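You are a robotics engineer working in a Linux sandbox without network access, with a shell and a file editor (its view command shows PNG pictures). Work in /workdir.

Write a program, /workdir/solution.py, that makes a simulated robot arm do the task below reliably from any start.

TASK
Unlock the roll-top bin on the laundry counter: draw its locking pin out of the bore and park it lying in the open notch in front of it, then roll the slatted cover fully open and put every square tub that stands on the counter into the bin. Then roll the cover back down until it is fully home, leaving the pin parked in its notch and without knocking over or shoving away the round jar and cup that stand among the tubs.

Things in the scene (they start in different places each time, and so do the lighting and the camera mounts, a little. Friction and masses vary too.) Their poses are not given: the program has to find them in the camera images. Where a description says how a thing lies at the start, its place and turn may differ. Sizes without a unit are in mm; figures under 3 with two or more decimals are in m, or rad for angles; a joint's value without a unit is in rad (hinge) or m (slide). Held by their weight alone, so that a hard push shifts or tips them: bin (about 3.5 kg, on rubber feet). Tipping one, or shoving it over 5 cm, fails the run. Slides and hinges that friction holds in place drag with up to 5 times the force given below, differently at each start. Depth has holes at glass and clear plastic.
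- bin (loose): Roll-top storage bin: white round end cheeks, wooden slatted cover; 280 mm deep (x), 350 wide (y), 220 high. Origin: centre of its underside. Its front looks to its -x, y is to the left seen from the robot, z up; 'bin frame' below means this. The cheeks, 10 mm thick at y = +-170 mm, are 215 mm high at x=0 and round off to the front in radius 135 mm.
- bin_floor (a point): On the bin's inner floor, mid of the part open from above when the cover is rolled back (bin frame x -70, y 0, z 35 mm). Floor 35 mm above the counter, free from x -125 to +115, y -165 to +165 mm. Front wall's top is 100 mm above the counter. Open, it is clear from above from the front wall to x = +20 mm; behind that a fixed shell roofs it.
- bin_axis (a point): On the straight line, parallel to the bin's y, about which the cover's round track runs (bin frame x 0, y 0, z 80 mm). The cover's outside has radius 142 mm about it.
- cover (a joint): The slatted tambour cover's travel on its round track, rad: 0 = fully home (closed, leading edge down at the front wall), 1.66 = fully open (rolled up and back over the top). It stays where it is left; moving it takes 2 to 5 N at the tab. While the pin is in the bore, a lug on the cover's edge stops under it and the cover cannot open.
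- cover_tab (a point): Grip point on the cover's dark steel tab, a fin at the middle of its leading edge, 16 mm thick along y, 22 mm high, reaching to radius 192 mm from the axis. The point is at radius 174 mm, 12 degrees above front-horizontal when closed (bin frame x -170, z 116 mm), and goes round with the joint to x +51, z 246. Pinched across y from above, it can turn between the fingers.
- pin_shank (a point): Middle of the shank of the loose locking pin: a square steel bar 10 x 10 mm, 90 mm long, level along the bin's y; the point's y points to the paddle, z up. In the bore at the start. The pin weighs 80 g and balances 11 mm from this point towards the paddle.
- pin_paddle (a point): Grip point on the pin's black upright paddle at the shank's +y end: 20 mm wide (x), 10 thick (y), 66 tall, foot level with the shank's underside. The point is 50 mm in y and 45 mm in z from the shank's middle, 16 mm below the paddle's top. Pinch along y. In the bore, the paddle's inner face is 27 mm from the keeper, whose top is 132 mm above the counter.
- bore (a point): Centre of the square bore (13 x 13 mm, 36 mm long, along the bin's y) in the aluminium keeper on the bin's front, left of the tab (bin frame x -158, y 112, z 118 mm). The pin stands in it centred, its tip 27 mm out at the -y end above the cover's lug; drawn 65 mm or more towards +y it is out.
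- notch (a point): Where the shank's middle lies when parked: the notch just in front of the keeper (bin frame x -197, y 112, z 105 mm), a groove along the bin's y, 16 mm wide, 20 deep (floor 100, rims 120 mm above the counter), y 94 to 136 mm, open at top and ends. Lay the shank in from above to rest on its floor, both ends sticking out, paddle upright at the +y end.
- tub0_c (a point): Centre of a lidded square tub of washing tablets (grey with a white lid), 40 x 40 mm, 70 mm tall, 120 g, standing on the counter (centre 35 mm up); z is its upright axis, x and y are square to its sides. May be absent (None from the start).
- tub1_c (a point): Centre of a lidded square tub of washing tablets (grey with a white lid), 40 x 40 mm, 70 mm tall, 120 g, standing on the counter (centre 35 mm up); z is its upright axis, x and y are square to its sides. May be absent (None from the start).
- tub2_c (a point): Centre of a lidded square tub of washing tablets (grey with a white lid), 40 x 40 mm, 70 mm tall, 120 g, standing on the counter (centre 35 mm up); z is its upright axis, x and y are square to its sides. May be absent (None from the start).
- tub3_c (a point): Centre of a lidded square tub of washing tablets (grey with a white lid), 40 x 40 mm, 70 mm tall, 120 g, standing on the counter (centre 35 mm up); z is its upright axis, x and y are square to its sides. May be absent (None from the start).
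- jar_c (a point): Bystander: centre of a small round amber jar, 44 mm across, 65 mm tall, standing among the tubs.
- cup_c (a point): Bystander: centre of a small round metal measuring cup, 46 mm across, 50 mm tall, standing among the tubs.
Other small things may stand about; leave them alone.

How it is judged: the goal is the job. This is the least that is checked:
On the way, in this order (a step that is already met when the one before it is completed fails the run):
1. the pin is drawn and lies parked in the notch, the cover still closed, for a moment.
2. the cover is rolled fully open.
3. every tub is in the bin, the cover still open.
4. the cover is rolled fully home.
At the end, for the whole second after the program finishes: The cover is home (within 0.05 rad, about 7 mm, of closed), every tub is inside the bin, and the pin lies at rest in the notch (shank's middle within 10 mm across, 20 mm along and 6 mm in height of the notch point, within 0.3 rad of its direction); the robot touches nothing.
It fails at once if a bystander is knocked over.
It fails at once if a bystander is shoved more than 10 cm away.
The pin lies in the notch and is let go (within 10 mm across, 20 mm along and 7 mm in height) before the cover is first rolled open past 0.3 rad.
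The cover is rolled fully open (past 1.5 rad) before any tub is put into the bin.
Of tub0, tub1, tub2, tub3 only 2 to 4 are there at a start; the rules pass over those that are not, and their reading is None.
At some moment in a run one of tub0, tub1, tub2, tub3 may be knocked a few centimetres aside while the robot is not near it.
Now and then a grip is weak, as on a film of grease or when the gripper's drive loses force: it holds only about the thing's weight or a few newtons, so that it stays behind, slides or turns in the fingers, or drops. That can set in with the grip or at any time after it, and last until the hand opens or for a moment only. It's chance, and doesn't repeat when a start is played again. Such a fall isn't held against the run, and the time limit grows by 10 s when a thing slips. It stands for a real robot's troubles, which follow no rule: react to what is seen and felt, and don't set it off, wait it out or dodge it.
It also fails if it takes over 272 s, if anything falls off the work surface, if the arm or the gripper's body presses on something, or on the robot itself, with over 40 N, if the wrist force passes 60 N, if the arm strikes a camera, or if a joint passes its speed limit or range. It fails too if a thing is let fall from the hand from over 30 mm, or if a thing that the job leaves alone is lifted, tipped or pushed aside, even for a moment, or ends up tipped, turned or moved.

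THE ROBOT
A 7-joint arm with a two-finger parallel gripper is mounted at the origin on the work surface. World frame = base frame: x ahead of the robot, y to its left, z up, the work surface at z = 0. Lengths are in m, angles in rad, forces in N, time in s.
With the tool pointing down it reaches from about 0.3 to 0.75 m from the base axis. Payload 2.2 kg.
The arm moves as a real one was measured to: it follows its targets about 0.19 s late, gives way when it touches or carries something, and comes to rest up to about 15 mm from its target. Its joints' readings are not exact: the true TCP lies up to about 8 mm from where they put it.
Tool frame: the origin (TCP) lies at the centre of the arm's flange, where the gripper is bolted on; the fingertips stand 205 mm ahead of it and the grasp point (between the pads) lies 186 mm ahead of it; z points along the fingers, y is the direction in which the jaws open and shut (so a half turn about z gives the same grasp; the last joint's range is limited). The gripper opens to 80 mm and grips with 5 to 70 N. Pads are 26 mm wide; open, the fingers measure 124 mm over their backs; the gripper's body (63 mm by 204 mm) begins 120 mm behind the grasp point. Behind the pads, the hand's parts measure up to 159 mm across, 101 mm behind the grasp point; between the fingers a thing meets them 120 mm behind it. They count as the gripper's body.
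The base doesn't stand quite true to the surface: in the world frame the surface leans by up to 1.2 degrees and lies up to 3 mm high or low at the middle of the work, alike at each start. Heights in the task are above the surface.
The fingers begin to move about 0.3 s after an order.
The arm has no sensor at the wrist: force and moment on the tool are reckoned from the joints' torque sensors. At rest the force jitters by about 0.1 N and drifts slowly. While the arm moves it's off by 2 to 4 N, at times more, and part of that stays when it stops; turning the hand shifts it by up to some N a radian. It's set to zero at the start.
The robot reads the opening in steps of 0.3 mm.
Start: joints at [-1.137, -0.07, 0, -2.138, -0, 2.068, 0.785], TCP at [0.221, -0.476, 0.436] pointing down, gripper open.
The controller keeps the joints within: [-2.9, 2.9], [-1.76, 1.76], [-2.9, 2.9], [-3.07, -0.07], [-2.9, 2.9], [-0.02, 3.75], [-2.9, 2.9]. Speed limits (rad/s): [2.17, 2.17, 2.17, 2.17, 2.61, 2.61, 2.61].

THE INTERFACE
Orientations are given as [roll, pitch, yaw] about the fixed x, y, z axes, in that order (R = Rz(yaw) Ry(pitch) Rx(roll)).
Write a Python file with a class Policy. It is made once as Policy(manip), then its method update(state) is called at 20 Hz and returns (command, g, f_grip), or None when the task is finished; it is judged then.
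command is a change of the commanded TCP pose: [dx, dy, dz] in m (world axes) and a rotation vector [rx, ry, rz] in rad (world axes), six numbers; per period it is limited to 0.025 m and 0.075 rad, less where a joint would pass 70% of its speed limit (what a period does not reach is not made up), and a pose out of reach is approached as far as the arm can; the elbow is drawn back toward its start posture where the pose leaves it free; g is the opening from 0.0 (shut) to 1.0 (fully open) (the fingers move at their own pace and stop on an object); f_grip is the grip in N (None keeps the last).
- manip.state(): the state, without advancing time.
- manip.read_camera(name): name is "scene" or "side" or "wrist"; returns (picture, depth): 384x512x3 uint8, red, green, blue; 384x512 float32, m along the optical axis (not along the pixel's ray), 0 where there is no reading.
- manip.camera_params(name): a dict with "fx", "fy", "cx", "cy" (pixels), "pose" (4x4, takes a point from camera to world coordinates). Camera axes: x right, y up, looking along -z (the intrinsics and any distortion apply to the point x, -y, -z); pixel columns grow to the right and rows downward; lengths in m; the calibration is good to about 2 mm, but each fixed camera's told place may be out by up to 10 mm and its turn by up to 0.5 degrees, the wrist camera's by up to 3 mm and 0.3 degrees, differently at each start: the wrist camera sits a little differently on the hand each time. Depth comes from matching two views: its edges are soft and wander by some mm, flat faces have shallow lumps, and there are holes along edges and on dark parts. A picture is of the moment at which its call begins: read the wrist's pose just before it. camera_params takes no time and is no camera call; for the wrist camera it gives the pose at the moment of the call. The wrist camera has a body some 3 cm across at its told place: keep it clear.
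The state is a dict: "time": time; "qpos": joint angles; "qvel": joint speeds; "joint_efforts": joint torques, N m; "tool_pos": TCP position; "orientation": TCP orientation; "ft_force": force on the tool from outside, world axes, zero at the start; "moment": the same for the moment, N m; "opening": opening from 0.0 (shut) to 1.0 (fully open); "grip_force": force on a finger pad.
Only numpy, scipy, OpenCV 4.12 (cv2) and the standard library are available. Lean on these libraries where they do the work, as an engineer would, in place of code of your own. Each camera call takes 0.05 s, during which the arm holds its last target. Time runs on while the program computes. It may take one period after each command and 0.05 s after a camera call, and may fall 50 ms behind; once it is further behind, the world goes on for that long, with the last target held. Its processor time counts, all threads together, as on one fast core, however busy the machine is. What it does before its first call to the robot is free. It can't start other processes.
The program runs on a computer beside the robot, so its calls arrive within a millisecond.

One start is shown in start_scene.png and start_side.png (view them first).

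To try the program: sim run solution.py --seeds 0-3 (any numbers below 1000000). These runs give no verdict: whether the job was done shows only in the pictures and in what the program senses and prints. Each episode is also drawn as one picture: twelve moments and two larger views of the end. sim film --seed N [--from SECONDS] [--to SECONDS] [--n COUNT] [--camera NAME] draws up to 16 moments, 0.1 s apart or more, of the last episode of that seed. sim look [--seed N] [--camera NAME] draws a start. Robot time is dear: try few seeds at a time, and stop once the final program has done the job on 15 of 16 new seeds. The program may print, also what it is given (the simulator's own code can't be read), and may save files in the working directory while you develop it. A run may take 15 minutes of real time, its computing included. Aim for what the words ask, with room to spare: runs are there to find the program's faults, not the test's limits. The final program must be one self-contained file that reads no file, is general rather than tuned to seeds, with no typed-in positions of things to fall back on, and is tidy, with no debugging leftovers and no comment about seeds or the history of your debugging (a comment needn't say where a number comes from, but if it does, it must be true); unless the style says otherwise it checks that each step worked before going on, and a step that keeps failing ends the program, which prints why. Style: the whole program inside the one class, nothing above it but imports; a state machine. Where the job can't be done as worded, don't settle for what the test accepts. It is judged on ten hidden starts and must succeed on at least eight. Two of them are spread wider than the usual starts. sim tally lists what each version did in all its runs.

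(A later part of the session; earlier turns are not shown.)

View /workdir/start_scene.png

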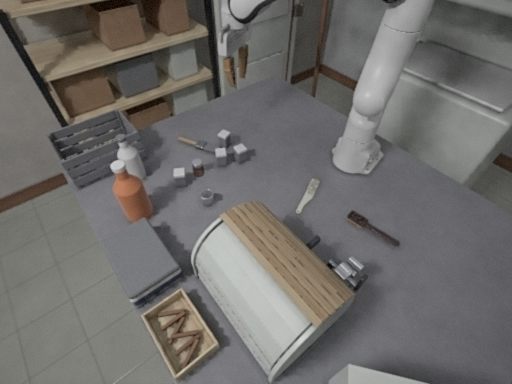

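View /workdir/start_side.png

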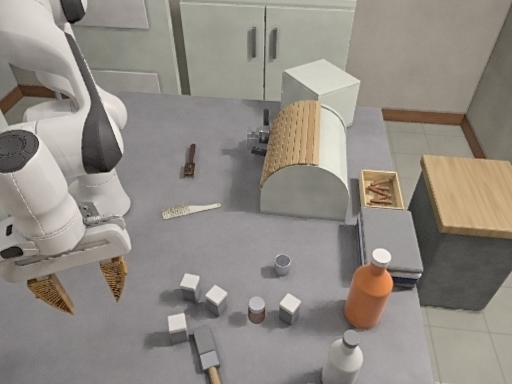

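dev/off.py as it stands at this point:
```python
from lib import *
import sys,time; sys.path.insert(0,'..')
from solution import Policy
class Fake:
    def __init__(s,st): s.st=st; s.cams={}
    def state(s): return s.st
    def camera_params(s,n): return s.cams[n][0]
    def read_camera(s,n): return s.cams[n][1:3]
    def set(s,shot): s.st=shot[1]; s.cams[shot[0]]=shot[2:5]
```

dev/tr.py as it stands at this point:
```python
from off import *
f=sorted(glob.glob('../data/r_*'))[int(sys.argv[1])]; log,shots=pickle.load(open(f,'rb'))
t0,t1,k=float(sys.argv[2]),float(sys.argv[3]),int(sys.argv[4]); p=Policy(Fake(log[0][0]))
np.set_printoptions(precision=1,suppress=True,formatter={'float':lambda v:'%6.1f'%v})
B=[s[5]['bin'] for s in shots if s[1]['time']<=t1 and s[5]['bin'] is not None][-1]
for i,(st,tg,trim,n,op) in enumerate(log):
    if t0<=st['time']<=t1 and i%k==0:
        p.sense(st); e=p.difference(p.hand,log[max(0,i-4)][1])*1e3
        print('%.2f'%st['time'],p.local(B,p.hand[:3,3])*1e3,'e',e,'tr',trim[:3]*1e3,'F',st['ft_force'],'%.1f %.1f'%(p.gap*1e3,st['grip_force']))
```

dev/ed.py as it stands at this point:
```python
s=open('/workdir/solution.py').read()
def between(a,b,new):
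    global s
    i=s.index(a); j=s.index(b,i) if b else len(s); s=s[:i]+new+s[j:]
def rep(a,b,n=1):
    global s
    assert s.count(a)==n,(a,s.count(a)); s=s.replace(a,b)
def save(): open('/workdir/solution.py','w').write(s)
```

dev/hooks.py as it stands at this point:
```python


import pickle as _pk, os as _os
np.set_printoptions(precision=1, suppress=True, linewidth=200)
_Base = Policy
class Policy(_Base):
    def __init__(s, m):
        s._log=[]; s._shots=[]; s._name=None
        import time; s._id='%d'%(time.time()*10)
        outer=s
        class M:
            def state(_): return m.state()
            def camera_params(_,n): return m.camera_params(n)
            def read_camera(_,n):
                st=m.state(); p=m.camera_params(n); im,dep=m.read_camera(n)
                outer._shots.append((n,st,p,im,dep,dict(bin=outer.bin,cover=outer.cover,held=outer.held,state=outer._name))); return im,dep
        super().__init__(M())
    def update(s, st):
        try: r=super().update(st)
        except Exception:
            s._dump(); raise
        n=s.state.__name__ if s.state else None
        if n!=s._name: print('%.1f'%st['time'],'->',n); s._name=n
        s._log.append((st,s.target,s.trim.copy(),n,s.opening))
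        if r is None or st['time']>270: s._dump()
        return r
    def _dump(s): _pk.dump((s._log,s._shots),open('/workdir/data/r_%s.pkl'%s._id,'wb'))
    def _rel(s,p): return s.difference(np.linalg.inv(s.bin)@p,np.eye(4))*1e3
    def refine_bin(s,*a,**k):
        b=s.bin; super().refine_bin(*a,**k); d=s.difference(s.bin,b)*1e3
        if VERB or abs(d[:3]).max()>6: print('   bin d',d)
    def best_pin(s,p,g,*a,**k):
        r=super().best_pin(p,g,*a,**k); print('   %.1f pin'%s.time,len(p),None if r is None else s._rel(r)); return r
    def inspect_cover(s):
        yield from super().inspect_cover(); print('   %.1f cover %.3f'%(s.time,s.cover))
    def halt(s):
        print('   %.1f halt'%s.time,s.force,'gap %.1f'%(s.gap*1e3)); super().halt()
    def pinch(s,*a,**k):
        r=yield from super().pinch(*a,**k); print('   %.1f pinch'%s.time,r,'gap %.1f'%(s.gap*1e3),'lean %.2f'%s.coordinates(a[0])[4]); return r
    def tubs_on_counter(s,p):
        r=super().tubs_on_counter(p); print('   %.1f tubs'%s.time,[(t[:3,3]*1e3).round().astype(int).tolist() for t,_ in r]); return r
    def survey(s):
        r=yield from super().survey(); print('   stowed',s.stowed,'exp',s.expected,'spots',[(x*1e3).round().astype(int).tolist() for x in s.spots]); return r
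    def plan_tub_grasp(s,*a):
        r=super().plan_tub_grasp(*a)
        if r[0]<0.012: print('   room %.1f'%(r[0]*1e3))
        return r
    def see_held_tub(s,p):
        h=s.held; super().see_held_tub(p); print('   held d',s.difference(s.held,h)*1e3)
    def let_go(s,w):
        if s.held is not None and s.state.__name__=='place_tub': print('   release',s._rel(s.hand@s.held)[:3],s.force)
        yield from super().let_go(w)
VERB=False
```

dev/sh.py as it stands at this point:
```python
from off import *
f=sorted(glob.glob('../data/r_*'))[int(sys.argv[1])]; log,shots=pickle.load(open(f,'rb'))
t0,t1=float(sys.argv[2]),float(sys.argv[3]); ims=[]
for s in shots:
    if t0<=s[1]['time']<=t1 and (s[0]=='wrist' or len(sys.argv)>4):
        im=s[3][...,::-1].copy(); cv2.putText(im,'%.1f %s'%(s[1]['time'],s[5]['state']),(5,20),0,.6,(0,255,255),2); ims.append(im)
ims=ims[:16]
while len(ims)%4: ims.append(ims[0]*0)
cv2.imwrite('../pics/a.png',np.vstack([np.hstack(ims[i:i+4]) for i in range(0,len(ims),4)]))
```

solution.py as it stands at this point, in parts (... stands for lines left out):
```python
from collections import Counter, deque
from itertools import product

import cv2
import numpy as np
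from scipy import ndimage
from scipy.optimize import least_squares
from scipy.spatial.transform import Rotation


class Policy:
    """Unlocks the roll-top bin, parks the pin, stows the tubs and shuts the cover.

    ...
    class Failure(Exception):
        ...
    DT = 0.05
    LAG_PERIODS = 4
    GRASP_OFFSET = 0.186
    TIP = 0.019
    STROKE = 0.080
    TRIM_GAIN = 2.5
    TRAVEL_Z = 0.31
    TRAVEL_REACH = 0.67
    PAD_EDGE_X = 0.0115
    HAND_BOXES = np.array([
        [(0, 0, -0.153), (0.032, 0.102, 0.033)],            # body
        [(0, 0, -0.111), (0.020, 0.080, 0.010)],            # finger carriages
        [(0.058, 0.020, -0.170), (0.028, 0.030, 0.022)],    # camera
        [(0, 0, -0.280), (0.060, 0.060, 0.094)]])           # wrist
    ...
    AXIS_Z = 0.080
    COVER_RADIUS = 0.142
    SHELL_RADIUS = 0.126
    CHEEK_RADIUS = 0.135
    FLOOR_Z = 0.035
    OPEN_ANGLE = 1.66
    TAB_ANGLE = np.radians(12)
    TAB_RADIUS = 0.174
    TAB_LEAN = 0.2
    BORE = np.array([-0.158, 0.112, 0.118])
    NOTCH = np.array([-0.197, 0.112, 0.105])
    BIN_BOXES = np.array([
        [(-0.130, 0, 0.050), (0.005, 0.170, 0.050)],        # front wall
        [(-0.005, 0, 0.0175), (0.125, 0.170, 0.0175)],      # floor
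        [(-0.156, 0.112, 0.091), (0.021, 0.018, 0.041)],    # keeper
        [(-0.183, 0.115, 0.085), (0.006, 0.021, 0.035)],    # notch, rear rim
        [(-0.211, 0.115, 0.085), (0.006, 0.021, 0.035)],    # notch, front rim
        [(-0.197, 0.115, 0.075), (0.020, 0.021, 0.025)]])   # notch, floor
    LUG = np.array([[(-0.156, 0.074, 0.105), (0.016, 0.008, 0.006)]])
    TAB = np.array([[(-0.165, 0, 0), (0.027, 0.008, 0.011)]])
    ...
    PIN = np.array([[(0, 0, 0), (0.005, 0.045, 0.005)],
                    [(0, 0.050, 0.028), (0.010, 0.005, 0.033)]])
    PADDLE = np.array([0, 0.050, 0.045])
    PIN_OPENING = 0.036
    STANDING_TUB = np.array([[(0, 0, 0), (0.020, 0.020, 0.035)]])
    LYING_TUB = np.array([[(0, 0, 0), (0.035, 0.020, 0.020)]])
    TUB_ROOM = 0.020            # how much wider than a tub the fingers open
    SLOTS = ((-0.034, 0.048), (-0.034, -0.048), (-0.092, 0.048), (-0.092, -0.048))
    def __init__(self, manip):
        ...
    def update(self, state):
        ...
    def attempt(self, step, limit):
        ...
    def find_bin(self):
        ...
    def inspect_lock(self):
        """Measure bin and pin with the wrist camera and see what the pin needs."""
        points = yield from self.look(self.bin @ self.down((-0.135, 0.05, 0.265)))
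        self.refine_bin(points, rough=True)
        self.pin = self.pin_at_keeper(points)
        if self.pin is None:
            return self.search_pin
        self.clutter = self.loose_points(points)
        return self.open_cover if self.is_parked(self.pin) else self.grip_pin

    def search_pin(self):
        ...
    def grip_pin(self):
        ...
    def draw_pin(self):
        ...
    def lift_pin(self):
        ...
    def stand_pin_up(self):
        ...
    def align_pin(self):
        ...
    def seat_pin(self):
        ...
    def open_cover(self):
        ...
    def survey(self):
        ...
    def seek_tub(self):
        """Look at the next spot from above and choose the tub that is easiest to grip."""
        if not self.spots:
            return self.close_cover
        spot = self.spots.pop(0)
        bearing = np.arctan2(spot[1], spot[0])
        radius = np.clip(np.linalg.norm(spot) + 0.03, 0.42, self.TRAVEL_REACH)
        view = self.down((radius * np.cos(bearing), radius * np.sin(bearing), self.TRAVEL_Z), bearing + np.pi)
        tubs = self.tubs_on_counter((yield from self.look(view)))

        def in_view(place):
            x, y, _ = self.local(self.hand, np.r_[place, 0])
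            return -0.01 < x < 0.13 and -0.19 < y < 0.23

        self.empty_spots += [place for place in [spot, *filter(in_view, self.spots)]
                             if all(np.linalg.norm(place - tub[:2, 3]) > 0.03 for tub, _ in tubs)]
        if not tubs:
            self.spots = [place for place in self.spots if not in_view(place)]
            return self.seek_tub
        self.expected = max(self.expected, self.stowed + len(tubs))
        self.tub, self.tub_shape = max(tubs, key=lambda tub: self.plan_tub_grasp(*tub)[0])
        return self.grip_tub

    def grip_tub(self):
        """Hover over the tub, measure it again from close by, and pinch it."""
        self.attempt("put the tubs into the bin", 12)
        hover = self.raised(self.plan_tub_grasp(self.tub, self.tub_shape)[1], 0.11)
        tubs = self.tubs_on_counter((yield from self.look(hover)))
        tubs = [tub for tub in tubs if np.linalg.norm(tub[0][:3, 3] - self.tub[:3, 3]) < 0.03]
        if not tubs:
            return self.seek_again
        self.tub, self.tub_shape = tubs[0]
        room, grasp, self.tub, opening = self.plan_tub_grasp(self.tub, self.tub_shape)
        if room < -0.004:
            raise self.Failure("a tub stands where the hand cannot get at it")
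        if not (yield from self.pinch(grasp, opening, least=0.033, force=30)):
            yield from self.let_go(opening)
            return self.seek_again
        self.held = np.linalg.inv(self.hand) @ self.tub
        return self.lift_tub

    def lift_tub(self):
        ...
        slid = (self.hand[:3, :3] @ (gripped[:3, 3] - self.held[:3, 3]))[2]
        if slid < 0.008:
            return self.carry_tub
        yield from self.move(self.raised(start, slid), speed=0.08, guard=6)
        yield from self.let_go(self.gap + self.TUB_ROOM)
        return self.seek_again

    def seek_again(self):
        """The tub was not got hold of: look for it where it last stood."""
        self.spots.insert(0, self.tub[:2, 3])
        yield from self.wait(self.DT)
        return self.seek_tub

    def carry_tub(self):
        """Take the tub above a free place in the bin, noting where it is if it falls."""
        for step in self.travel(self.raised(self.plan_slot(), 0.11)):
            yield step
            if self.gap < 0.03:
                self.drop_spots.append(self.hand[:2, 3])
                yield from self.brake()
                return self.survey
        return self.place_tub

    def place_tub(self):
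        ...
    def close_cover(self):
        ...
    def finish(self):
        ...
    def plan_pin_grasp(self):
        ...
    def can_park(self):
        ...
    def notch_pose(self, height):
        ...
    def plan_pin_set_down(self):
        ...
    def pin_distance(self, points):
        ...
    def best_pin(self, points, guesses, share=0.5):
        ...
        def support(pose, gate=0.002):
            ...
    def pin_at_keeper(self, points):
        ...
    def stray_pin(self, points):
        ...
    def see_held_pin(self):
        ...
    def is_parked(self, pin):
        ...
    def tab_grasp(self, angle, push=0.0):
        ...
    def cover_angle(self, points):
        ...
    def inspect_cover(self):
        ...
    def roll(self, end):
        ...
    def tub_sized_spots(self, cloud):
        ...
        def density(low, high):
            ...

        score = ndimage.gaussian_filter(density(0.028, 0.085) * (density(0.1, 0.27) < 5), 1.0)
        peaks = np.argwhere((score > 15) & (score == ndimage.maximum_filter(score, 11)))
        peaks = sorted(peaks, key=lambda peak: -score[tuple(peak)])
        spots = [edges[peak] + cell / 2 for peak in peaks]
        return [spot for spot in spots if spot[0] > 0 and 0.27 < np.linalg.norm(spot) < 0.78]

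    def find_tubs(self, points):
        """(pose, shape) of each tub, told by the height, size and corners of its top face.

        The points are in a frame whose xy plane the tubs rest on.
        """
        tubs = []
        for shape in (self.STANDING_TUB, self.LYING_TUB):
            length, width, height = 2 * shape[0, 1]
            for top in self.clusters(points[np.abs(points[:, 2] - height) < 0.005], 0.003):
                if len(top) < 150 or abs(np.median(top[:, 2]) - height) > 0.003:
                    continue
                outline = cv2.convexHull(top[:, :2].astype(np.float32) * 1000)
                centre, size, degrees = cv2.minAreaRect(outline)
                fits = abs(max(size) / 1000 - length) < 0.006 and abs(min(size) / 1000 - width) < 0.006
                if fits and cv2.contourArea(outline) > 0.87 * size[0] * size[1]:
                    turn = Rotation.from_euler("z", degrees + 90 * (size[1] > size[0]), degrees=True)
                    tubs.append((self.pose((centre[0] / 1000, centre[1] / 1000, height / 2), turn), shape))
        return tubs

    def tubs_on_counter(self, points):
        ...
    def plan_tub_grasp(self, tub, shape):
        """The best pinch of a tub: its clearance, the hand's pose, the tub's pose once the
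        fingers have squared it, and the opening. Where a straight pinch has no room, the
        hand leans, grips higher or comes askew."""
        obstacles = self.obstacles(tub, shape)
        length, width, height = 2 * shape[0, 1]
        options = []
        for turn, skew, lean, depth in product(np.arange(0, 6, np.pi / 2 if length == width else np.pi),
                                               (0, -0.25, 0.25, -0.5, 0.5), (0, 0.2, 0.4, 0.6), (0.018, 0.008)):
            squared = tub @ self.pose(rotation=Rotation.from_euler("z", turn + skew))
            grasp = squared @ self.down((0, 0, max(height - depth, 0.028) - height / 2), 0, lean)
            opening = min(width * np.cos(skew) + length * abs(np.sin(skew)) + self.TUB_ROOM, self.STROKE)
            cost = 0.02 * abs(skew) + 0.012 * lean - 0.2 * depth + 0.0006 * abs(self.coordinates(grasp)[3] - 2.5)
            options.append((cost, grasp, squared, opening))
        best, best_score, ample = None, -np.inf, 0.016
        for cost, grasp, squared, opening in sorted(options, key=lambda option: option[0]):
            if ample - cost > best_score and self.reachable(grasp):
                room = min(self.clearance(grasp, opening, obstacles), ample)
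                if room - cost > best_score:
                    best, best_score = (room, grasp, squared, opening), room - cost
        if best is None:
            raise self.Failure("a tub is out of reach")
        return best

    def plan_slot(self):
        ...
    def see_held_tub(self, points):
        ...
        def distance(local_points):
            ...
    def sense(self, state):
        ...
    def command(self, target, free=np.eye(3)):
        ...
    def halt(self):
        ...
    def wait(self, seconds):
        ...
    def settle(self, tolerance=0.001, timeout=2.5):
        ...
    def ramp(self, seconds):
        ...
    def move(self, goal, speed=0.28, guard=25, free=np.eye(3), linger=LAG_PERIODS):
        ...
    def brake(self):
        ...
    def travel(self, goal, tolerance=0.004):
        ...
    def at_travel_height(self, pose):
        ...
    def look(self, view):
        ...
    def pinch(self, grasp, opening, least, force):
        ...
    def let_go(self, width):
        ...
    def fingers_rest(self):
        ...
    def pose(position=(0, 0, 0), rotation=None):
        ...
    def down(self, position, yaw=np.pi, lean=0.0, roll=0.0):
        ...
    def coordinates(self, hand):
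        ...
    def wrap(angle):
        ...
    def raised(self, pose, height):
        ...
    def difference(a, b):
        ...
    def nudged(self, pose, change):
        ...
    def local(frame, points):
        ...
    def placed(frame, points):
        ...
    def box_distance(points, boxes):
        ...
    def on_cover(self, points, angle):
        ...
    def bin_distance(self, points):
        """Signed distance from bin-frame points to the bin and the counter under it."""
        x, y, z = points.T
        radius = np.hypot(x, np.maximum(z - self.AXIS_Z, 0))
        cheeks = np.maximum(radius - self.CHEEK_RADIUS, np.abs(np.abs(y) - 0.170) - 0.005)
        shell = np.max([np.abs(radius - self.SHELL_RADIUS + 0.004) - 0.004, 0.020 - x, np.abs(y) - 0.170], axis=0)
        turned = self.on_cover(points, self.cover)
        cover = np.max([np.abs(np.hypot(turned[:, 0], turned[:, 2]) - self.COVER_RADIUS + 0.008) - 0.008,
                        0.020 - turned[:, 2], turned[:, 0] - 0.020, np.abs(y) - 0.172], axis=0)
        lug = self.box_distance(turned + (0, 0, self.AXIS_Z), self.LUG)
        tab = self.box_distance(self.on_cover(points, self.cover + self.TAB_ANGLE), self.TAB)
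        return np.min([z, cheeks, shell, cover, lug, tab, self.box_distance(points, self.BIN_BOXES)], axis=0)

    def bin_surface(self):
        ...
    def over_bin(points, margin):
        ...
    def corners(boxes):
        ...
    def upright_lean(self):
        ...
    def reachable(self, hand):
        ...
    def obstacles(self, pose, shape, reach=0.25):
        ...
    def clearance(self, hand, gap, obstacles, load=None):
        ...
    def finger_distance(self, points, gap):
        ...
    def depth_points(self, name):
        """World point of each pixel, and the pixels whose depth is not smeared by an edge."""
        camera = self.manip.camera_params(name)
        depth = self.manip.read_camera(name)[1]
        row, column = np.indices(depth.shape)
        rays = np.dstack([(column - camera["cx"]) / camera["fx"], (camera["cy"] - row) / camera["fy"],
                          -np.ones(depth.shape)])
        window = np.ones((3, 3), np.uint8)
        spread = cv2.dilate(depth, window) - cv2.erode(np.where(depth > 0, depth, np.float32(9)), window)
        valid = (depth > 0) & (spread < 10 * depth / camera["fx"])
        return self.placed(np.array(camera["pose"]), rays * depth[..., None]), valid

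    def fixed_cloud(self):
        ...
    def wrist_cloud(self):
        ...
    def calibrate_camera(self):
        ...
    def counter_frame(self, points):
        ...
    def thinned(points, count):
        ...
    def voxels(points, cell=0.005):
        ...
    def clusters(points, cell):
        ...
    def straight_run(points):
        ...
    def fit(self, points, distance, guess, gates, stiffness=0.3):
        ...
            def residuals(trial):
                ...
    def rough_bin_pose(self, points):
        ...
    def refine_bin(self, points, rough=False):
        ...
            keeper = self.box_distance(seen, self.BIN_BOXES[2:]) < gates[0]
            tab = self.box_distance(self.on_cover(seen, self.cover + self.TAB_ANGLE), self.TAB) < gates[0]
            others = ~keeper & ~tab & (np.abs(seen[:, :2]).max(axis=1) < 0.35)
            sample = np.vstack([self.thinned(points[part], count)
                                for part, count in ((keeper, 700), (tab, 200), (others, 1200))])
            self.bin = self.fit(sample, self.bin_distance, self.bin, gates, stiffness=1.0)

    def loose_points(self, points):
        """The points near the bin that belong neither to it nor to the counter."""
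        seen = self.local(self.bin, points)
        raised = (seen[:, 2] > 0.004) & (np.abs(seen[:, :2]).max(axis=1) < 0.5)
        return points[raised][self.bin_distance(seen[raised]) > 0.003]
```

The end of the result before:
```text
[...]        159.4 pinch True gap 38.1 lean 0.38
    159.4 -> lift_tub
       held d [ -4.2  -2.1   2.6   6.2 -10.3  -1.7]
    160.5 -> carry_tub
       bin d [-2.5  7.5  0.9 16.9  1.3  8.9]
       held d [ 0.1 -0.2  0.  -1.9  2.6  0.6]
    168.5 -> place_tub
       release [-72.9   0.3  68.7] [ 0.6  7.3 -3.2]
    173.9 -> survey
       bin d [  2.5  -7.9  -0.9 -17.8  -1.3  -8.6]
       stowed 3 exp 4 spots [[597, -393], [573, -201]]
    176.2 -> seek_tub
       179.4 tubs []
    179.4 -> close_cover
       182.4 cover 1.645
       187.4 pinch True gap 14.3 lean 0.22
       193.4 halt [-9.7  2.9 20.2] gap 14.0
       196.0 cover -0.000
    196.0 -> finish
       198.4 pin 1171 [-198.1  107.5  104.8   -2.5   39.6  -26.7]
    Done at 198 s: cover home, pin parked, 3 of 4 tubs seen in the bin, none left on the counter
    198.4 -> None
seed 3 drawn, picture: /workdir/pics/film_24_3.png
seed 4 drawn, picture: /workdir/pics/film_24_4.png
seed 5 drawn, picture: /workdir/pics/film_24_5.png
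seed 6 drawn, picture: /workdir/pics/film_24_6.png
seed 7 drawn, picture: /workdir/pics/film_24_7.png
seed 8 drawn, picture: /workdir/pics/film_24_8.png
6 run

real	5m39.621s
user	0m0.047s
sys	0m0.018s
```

```bash
cd /workdir/dev; ls -la ../data | tail -12; cat > t4.py <<'E'
from off import *
fs=sorted(glob.glob('../data/r_*'))
ims=[]
for f in fs[3:]:
    try: log,shots=pickle.load(open(f,'rb'))
    except Exception: print(f,'bad'); continue
    print(f,log[-1][0]['time'])
    if log[-1][0]['time']>101: continue
    m=Fake(log[0][0]); p=Policy(m); m.set(shots[0]); p.calibrate_camera(); print(p.camera_shift); m.set(shots[1]); m.set(shots[2]); C=p.fixed_cloud()
    b0=shots[3][5]['bin']; print(p.difference(b0,np.eye(4)))
    m.set(shots[3]); P=p.wrist_cloud(); p.bin=b0; p.refine_bin(P,True)
    Q=p.local(b0,C)*1e3; k=Q[:,2]<260
    a=scat(Q[k,0],Q[k,1],turbo(Q[k,2],0,250),-300,300,-300,300,s=1,order=Q[k,2],step=50)
    row=[a]
    for b in (b0,p.bin):
        Q=p.local(b,P)*1e3; k=(Q[:,2]>20)
        row.append(scat(Q[k,0],Q[k,1],turbo(Q[k,2],60,200),-250,-50,-20,220,s=2.5,order=Q[k,2]))
    ims.append(np.hstack(row))
cv2.imwrite('../pics/a.png',np.vstack(ims))
E
python3 t4.py
```

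View /workdir/pics/a.png

```text
-rw-r--r-- 1 agent agent  4130533 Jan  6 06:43 p0_17992178149.pkl
-rw-r--r-- 1 agent agent  4130533 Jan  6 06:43 p0_17992178153.pkl
-rw-r--r-- 1 agent agent  4130533 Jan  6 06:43 p0_17992178156.pkl
-rw-r--r-- 1 agent agent  4130533 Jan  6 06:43 p0_17992178165.pkl
-rw-r--r-- 1 agent agent 19644480 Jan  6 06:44 p1_17992178744.pkl
-rw-r--r-- 1 agent agent 21976535 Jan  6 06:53 r_17992183257.pkl
-rw-r--r-- 1 agent agent 58689991 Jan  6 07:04 r_17992188668.pkl
-rw-r--r-- 1 agent agent 54274650 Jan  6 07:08 r_17992191697.pkl
-rw-r--r-- 1 agent agent 49472621 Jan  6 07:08 r_17992191699.pkl
-rw-r--r-- 1 agent agent 51474094 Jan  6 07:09 r_17992191700.pkl
-rw-r--r-- 1 agent agent  7143559 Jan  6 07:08 r_17992193150.pkl
-rw-r--r-- 1 agent agent 67108864 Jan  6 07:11 r_17992193323.pkl
../data/r_17992191699.pkl 98.6333
[-0.0016 -0.0001  0.    ]
[ 0.5762  0.1278  0.0003 -0.0002  0.0021 -0.0959]
../data/r_17992191700.pkl 136.3583
../data/r_17992193150.pkl 18.3667
[-0.0005  0.001   0.    ]
[ 0.5936  0.1054  0.0002 -0.0004 -0.0021 -0.0665]
../data/r_17992193323.pkl bad
```

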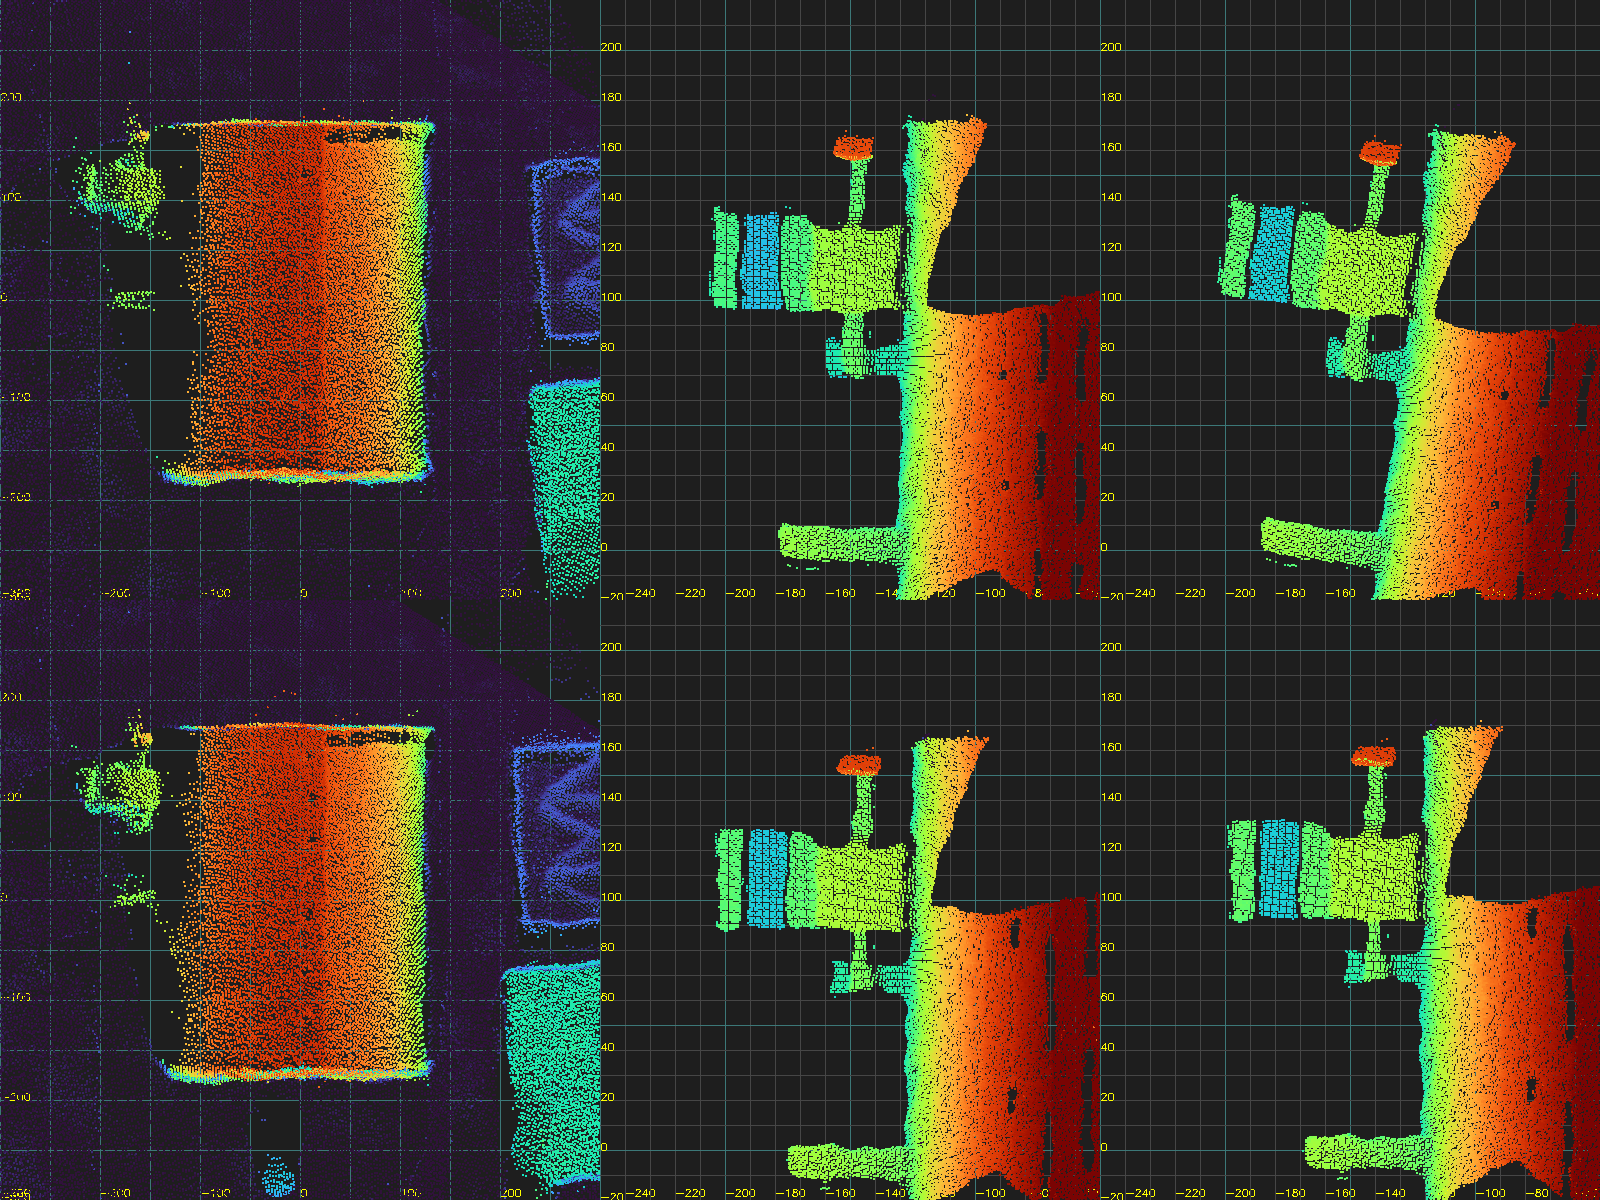

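```bash
cd /workdir/dev; cat > t5.py <<'E'
from off import *
log,shots=pickle.load(open('../data/r_17992191700.pkl','rb'))
m=Fake(log[0][0]); p=Policy(m); m.set(shots[0]); p.calibrate_camera()
ims=[]
for i,s in enumerate(shots):
    print(i,s[0],round(s[1]['time'],1),s[5]['state'],end=' | ')
    if s[0]=='wrist' and s[5]['state']=='survey':
        m.set(s); p.bin=s[5]['bin'];p.cover=s[5]['cover']; P=p.wrist_cloud(); p.refine_bin(P); Q=p.local(p.bin,p.loose_points(P))*1e3
        ims.append(scat(Q[:,0],Q[:,1],turbo(Q[:,2],0,300),-230,100,-200,200,s=1.5,order=Q[:,2],step=50))
    if s[0]=='wrist' and s[5]['state']=='grip_tub' and s[1]['time']<55:
        m.set(s); p.bin=s[5]['bin'];P=p.wrist_cloud(); Q=P*1e3; Q=Q[Q[:,2]>8]
        ims.append(scat(Q[:,0],Q[:,1],turbo(Q[:,2],0,300),270,600,-520,-120,s=1.5,order=Q[:,2],step=50))
cv2.imwrite('../pics/a.png',np.hstack(ims))
E
python3 t5.py
```

View /workdir/pics/a.png

```text
0 wrist 0.1 find_bin | 1 scene 0.1 find_bin | 2 side 0.1 find_bin | 3 wrist 6.5 inspect_lock | 4 wrist 13.7 grip_pin | 5 wrist 16.2 draw_pin | 6 wrist 17.1 draw_pin | 7 wrist 20.6 align_pin | 8 wrist 23.2 align_pin | 9 wrist 25.3 seat_pin | 10 wrist 29.7 inspect_lock | 11 wrist 32.2 open_cover | 12 wrist 45.3 open_cover | 13 wrist 46.9 survey | 14 scene 47.1 survey | 15 side 47.2 survey | 16 wrist 50.1 seek_tub | 17 wrist 51.9 grip_tub | 18 wrist 59.6 lift_tub | 19 wrist 65.2 carry_tub | 20 wrist 73.2 survey | 21 scene 73.4 survey | 22 side 73.4 survey | 23 wrist 75.6 seek_tub | 24 wrist 78.2 grip_tub | 25 wrist 88.6 seek_tub | 26 wrist 92.5 grip_tub | 27 wrist 98.9 lift_tub | 28 wrist 103.8 carry_tub | 29 wrist 111.8 survey | 30 scene 112.0 survey | 31 side 112.0 survey | 32 wrist 115.6 seek_tub | 33 wrist 118.9 close_cover | 34 wrist 133.4 close_cover | 35 wrist 136.4 finish |
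```

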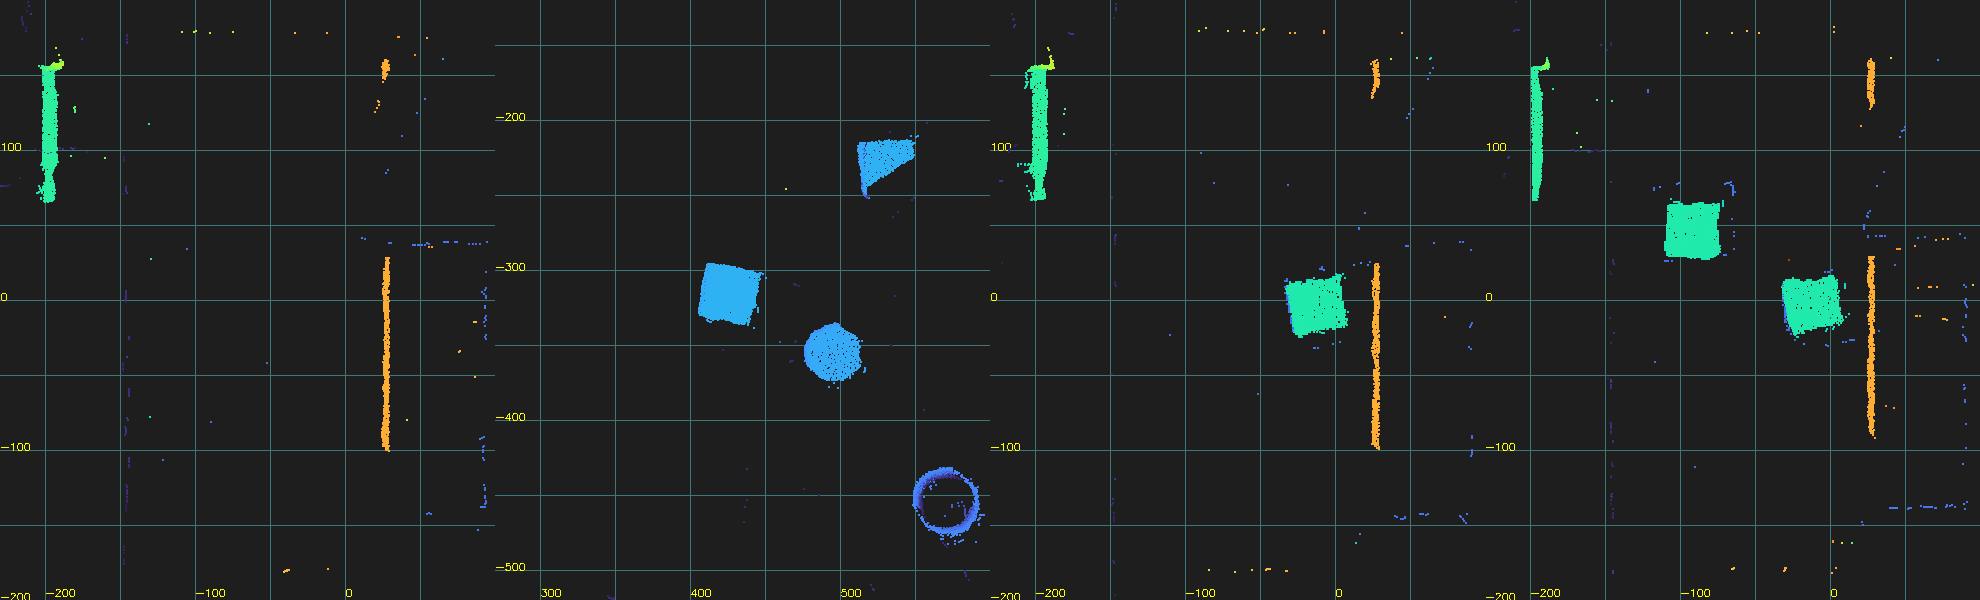

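```bash
cd /workdir; sim film --seed 5 --from 68.5 --to 72.3 --n 12 --camera wrist; cd dev; python3 tr.py -3 68 73 3
```

```text
picture: /workdir/pics/part_0_5.png
68.12 [ -37.2   41.8   98.9] e [   0.2    0.1   -2.8   -0.9    5.0    7.2] tr [   0.3   10.7   14.9] F [   2.2   -2.9   -1.0] 40.5 29.8
68.28 [ -36.9   42.5   98.8] e [   0.5    0.8   -2.7    0.2    1.5    3.3] tr [   0.2   10.5   16.1] F [   1.4   -3.5   -0.4] 40.5 29.8
68.42 [ -36.4   42.7   99.2] e [   1.0    0.9   -0.4    0.4   -1.4    0.5] tr [  -0.2   10.1   16.6] F [   0.8   -3.8    0.5] 40.5 29.8
68.58 [ -36.1   42.4   98.5] e [   1.3    0.6    2.2   -0.1   -3.3   -1.2] tr [  -0.6    9.8   16.1] F [  -0.3   -3.2    0.2] 40.5 29.8
68.72 [ -36.2   42.0   95.3] e [   1.3    0.1    2.9   -0.6   -3.3   -1.8] tr [  -1.1    9.7   15.0] F [  -0.2   -3.7    0.9] 40.5 29.8
68.88 [ -36.7   41.7   90.6] e [   0.9   -0.1    1.9   -0.7   -1.9   -1.6] tr [  -1.5    9.8   14.1] F [   1.1   -3.2    1.4] 40.5 29.8
69.03 [ -37.1   41.8   86.5] e [   0.6   -0.1    0.3   -0.1   -1.0   -0.9] tr [  -1.7    9.8   13.9] F [  -0.3   -3.3    4.5] 40.5 29.8
69.17 [ -36.5   41.9   86.6] e [   1.2   -0.0    1.0    0.3   -3.5   -0.1] tr [  -2.0    9.8   13.6] F [   0.7   -2.4    1.1] 40.5 29.8
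69.33 [ -36.5   42.0   86.7] e [   1.2    0.0    1.0   -1.0   -3.9    0.5] tr [  -2.0    9.8   13.6] F [   0.7   -2.4    0.9] 40.5 29.8
69.47 [ -36.5   42.0   86.7] e [   1.2    0.1    1.0   -1.8   -4.2    0.9] tr [  -2.0    9.8   13.6] F [   1.0   -2.6    0.4] 40.5 29.8
69.62 [ -36.5   41.9   86.5] e [   1.1   -0.0    0.8   -2.4   -4.0    1.1] tr [  -2.0    9.8   13.6] F [   1.3   -2.8   -0.2] 51.4 0.0
69.78 [ -36.6   41.8   86.3] e [   1.1   -0.1    0.6   -2.8   -3.9    1.1] tr [  -2.0    9.8   13.6] F [   1.5   -2.3   -0.1] 59.9 0.0
69.92 [ -36.5   41.8   86.3] e [   1.1   -0.2    0.7   -2.9   -4.0    0.8] tr [  -2.1    9.9   13.5] F [   1.4   -2.9    0.0] 60.4 0.0
70.08 [ -36.5   41.9   86.4] e [   1.2   -0.1    0.7   -0.6   -3.5   -2.8] tr [  -2.6    9.9   13.3] F [   1.1   -2.8   -0.5] 60.4 0.0
70.22 [ -36.1   42.3   86.9] e [   1.6    0.3   -5.0    4.7   -2.8   -9.4] tr [  -2.7    9.9   13.3] F [   1.4   -2.2   -0.4] 60.4 0.0
70.38 [ -33.0   43.7   94.5] e [   4.6    1.6  -12.3   12.7   -9.5   -9.0] tr [  -2.7    9.9   13.3] F [   2.6   -2.5    0.3] 60.4 0.0
70.53 [ -30.4   45.3  110.3] e [   7.0    3.3  -14.2   15.0  -14.7   -8.5] tr [  -2.7    9.9   13.3] F [   1.4   -4.1   -0.4] 60.4 0.0
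70.67 [ -29.5   46.6  128.5] e [   7.6    4.8  -10.9   15.0  -18.1   -8.2] tr [  -5.5    8.3   16.3] F [   1.6   -1.9    0.7] 60.4 0.0
70.83 [ -30.2   45.8  141.1] e [   6.5    4.3   -4.5   10.7  -16.9   -6.7] tr [  -8.1    6.5   18.7] F [   1.2   -2.4    0.4] 60.4 0.0
70.97 [ -31.5   43.8  146.5] e [   5.0    2.5    0.9    4.4  -11.6   -4.9] tr [ -10.2    5.3   18.9] F [   0.4   -2.9    1.0] 60.4 0.0
71.12 [ -33.3   41.8  150.3] e [   2.9    0.7   -1.7   -0.1   -2.9   -3.6] tr [ -10.2    5.3   18.9] F [   0.2   -3.5   -1.8] 60.4 0.0
71.28 [ -34.1   40.3  167.6] e [   1.6   -0.4  -12.9   -2.0    3.9   -3.8] tr [ -10.2    5.3   18.9] F [   1.6   -3.2   -2.3] 66.7 0.0
71.42 [ -31.6   39.8  205.6] e [   3.3   -0.5  -16.2   -3.5    2.6   -5.3] tr [ -10.2    5.3   18.9] F [   2.7   -3.5   -0.9] 78.6 0.0
71.58 [ -30.0   38.9  253.1] e [   3.7   -0.7  -11.8   -3.6   -2.5   -6.3] tr [ -10.2    5.3   18.9] F [   2.7   -3.5   -0.0] 79.9 0.0
71.72 [ -31.0   37.5  294.3] e [   1.6   -1.4   -4.6   -2.7   -7.2   -6.2] tr [ -10.4    5.5   19.5] F [   1.5   -2.1    1.6] 79.9 0.0
71.88 [ -33.4   36.4  316.0] e [  -1.4   -2.0    3.3   -1.6   -6.4   -5.2] tr [ -10.5    5.7   19.7] F [   2.5   -3.2    2.2] 79.9 0.0
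72.03 [ -40.0   29.3  317.4] e [  -7.8    0.2    4.7   -6.5   -8.2   -6.0] tr [ -10.5    5.7   19.7] F [   1.1   -1.7    0.2] 79.9 0.0
72.17 [ -46.6    9.6  317.8] e [ -14.4    0.7    5.1  -15.7  -23.6   -9.8] tr [ -10.5    5.7   19.7] F [   2.7   -2.7    0.5] 79.9 0.0
72.33 [ -48.1  -15.1  321.5] e [ -16.2   -2.4    9.2  -21.5  -35.7  -12.4] tr [ -10.5    5.7   19.7] F [   3.6   -4.4    1.0] 79.9 0.0
72.47 [ -44.5  -31.4  323.3] e [ -12.8   -5.6   11.4  -22.8  -34.2  -11.5] tr [  -8.5    7.0   17.7] F [   4.2   -4.4    0.9] 79.9 0.0
72.62 [ -39.5  -33.3  320.6] e [  -7.8   -6.8    8.7  -20.6   -8.8   -7.5] tr [  -5.5    9.6   14.7] F [   2.9   -3.0    0.1] 79.9 0.0
72.78 [ -36.6  -28.8  316.8] e [  -4.5   -2.6    5.0  -15.8    6.2   -1.8] tr [  -3.4   11.1   12.4] F [   2.8   -4.5    0.2] 79.9 0.0
72.92 [ -33.8  -25.1  313.8] e [  -1.4    0.8    2.0  -10.5   11.2    2.0] tr [  -2.5   11.1   11.3] F [   2.8   -3.2   -0.1] 79.9 0.0
```

View /workdir/pics/part_0_5.png

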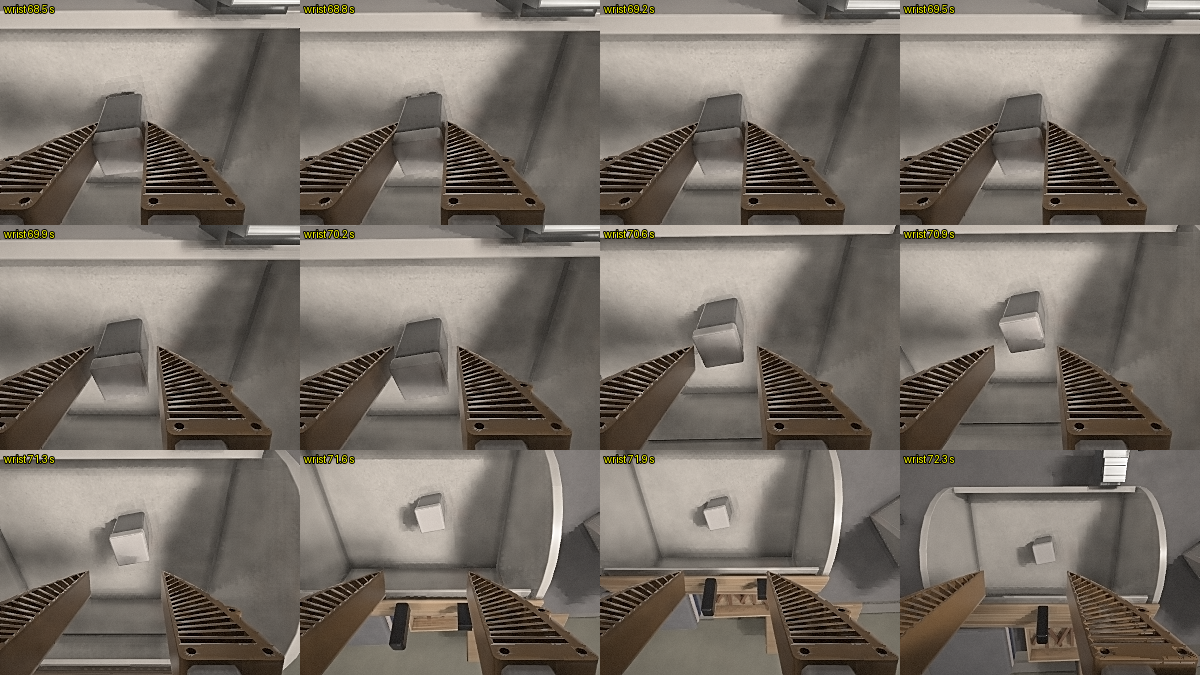

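```bash
cd /workdir/dev; python3 - <<'E'
from ed import *
rep("from scipy.optimize","from scipy.cluster.vq import kmeans2\nfrom scipy.optimize")
rep('''        """Signed distance from bin-frame points to the bin and the counter under it."""''','''        """Signed distance from bin-frame points to the bin and the counter under it.

        Cover and shell are modelled thick, so that a fit cannot settle on their inner faces.
        """''')
rep("np.abs(radius - self.SHELL_RADIUS + 0.004) - 0.004, 0.020 - x, np.abs(y) - 0.170]","np.abs(radius - self.SHELL_RADIUS + 0.015) - 0.015, 0.024 - x, np.abs(y) - 0.170]")
rep("self.COVER_RADIUS + 0.008) - 0.008","self.COVER_RADIUS + 0.025) - 0.025")
rep("""        valid = (depth > 0) & (spread < 10 * depth / camera["fx"])
""","""        patches = ndimage.label((depth > 0) & (spread < 10 * depth / camera["fx"]))[0]
        valid = (patches > 0) & (np.bincount(patches.ravel())[patches] > 12)
""")
between("    def refine_bin","    def loose_points",'''    def refine_bin(self, points, gates=(0.007, 0.003)):
        """Fit the bin to a wrist view, with most weight on the keeper and the tab."""
        seen = self.local(self.bin, points)
        keeper = self.box_distance(seen, self.BIN_BOXES[2:]) < gates[0]
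        tab = self.box_distance(self.on_cover(seen, self.cover + self.TAB_ANGLE), self.TAB) < gates[0]
        others = ~keeper & ~tab & (np.abs(seen[:, :2]).max(axis=1) < 0.35)
        sample = np.vstack([self.thinned(points[part], count)
                            for part, count in ((keeper, 700), (tab, 200), (others, 1200))])
        self.bin = self.fit(sample, self.bin_distance, self.bin, gates, stiffness=1.0)

    def register_bin(self, points):
        """Fit the closed bin to a view of its keeper from a rough pose; True if it fits well."""
        self.refine_bin(points, (0.025, 0.010))
        seen = self.local(self.bin, points)
        front = points[np.all(np.abs(seen - (-0.16, 0.06, 0.13)) < (0.08, 0.1, 0.04), axis=1)]
        front = self.thinned(front, 800)

        def support(pose):
            return np.sum(np.abs(self.bin_distance(self.local(pose, front))) < 0.002)

        shifts = np.linspace(-0.012, 0.012, 9)
        self.bin = max((self.bin @ self.pose((x, y, 0)) for x, y in product(shifts, shifts)), key=support)
        self.refine_bin(points, (0.005, 0.003))
        return support(self.bin) > max(200, 0.7 * len(front))

''')
rep("""        self.refine_bin(points, rough=True)
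""","""        if not self.register_bin(points):
            self.attempt("measure the bin's keeper", 3)
            return self.inspect_lock
""")
between("            for top in self.clusters(points[np.abs(points[:, 2] - height)","        return tubs",'''            for top in self.top_faces(points[np.abs(points[:, 2] - height) < 0.004], length * width):
                outline = cv2.convexHull(top[:, :2].astype(np.float32) * 1000)
                centre, size, degrees = cv2.minAreaRect(outline)
                fits = abs(max(size) / 1000 - length) < 0.006 and abs(min(size) / 1000 - width) < 0.006
                square = cv2.contourArea(outline) > 0.86 * size[0] * size[1]
                if fits and square and abs(np.median(top[:, 2]) - height) < 0.003:
                    turn = Rotation.from_euler("z", degrees + 90 * (size[1] > size[0]), degrees=True)
                    tubs.append((self.pose((centre[0] / 1000, centre[1] / 1000, height / 2), turn), shape))
''')
rep("    def find_tubs(",'''    def top_faces(self, points, area):
        """Clusters of points, those of several faces that touch split up by their area."""
        for cluster in self.clusters(points, 0.003):
            count = round(len(self.voxels(cluster * (1, 1, 0), 0.002)) * 0.002 ** 2 / area)
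            if 1 <= count <= 4:
                labels = kmeans2(cluster[:, :2], count, minit="++", rng=0)[1]
                yield from (cluster[labels == label] for label in np.unique(labels))

    def find_tubs(''')
rep("""            cost = 0.02 * abs(skew) + 0.012 * lean - 0.2 * depth + 0.0006 * abs(self.coordinates(grasp)[3] - 2.5)
""","""            yaw = self.coordinates(grasp)[3]
            swing = abs(yaw - self.coordinates(self.hand)[3]) + abs(yaw - np.pi)
            cost = 0.02 * abs(skew) + 0.012 * lean - 0.2 * depth + 0.0006 * swing
""")
rep("""        if not tubs:
            return self.seek_again
""","""        if not tubs:
            self.spots.insert(0, self.tub[:2, 3])
            return self.seek_tub
""")
between("    def seek_again","    def carry_tub","")
s2=None
rep("self.seek_again","self.grip_tub",3)
save()
h=open('hooks.py').read()
h=h.replace("s._id='%d'%(time.time()*10)","s._id='%d_%d'%(time.time(),time.time_ns()%99991)")
h=h.replace("(n,st,p,im,dep,dict","(n,st,p,im,dep,dict")
h=h.replace("def _dump(s): _pk.dump((s._log,s._shots),open('/workdir/data/r_%s.pkl'%s._id,'wb'))","""def _dump(s):
        sh=[(n,st,p,cv2.imencode('.jpg',im)[1],(dep*1e4).astype(np.uint16),d) for n,st,p,im,dep,d in s._shots]
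        _pk.dump((s._log,sh),open('/workdir/data/r_%s.pkl'%s._id,'wb')); print('dump',s._id)""")
open('hooks.py','w').write(h)
open('off.py','a').write('''
def load(key):
    fs=sorted(glob.glob('../data/r_*'))
    f=fs[int(key)] if str(key).lstrip('-').isdigit() and len(str(key))<4 else [x for x in fs if str(key) in x][0]
    log,shots=pickle.load(open(f,'rb'))
    if shots[0][3].ndim<3: shots=[(n,st,p,cv2.imdecode(im,1),dep.astype(np.float32)/1e4,d) for n,st,p,im,dep,d in shots]
    return log,shots
''')
for f in ('tr.py','sh.py'):
    t=open(f).read().replace("f=sorted(glob.glob('../data/r_*'))[int(sys.argv[1])]; log,shots=pickle.load(open(f,'rb'))","log,shots=load(sys.argv[1])"); open(f,'w').write(t)
E
rm ../data/r_17992193323.pkl
cat > t6.py <<'E'
from off import *
rng=np.random.default_rng(0)
for key in range(1,6):
    log,shots=load(key)
    m=Fake(log[0][0]); p=Policy(m); m.set(shots[0]); p.calibrate_camera(); m.set(shots[1]); m.set(shots[2]); b0=p.rough_bin_pose(p.fixed_cloud())
    m.set(shots[3]); P=p.wrist_cloud(); p.bin=b0; t=time.time(); ok=p.register_bin(P); b1=p.bin; t=time.time()-t
    print(ok,round(t,2),p.difference(b1,b0)*1e3,p.difference(np.linalg.inv(b1)@p.pin_at_keeper(P),np.eye(4))*1e3)
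    out=[]
    for i in range(12):
        p.bin=p.nudged(b0,rng.uniform(-1,1,6)*[.015,.015,.005,.01,.01,.04]); ok=p.register_bin(P)
        out.append((bool(ok),round(float(np.linalg.norm(p.placed(p.bin,p.BORE)-p.placed(b1,p.BORE))*1e3),1)))
    print('  ',out)
    for s in shots:
        if s[0]=='wrist' and s[5]['state'] in('survey','seek_tub','grip_tub'):
            m.set(s); p.bin=s[5]['bin'];p.cover=s[5]['cover']; P=p.wrist_cloud()
            if s[5]['state']=='survey':
                p.refine_bin(P); c=p.local(p.bin,p.loose_points(P)); print('bin',len(p.find_tubs(c[p.over_bin(c,-.01)]-(0,0,.035))),end=' ')
            else: p.clutter=np.zeros((0,3)); print(len(p.tubs_on_counter(P)),end=' ')
    print()
E
python3 t6.py
```

```text
True 0.55 [  6.8144 -12.2483   2.5127 -12.1625 -20.2642 -24.9056] [-158.3677  112.8275  118.2226   -2.9942   36.4076   20.8657]
   [(True, 0.0), (True, 0.1), (True, 0.0), (True, 0.2), (True, 0.1), (True, 0.2), (True, 0.1), (True, 0.2), (True, 0.3), (True, 0.1), (True, 0.0), (True, 0.2)]
bin 0 3 3 3 2 bin 1 2 1 bin 2 1 1 bin 3 0 0 
True 0.55 [  3.9955 -10.8358   6.1275 -13.4509 -18.1078 -19.3165] [-157.7142  111.8381  117.7563   -0.9036   21.0012   -4.3145]
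   [(True, 0.1), (True, 0.1), (True, 0.1), (True, 0.1), (True, 0.5), (True, 0.1), (True, 0.1), (True, 0.1), (True, 0.5), (True, 0.3), (True, 0.4), (True, 0.0)]
bin 0 1 1 bin 1 1 1 1 1 bin 2 0 0 
True 0.47 [ 10.6995  -4.7807   2.6181 -13.6226 -20.3481 -18.2789] [-157.1094  110.7245  117.8002    0.8123  -13.5164  -37.0825]
   [(True, 0.2), (True, 0.4), (True, 0.3), (True, 0.1), (True, 0.1), (True, 0.1), (True, 0.4), (True, 0.0), (True, 0.1), (True, 0.1), (True, 0.1), (True, 0.3)]

True 0.49 [  2.5673  -8.351    1.3357 -14.5    -21.1637 -22.7575] [-158.2958  112.5059  118.4063    0.1949   -8.652     1.759 ]
   [(True, 0.1), (True, 0.1), (True, 0.1), (True, 0.1), (True, 0.1), (True, 0.4), (True, 0.1), (True, 0.1), (True, 0.1), (True, 0.1), (True, 0.1), (True, 0.1)]
bin 0 2 1 bin 1 1 1 1 1 bin 2 0 
True 0.58 [ 13.0907 -11.9912   5.0172 -13.0013 -20.3616 -19.1916] [-157.4431  113.0102  117.9791    4.4159   10.8986    0.4871]
   [(True, 0.2), (True, 0.1), (True, 0.1), (True, 0.1), (True, 0.0), (True, 0.1), (True, 0.1), (True, 0.0), (True, 0.1), (True, 0.1), (True, 0.1), (True, 0.1)]
```

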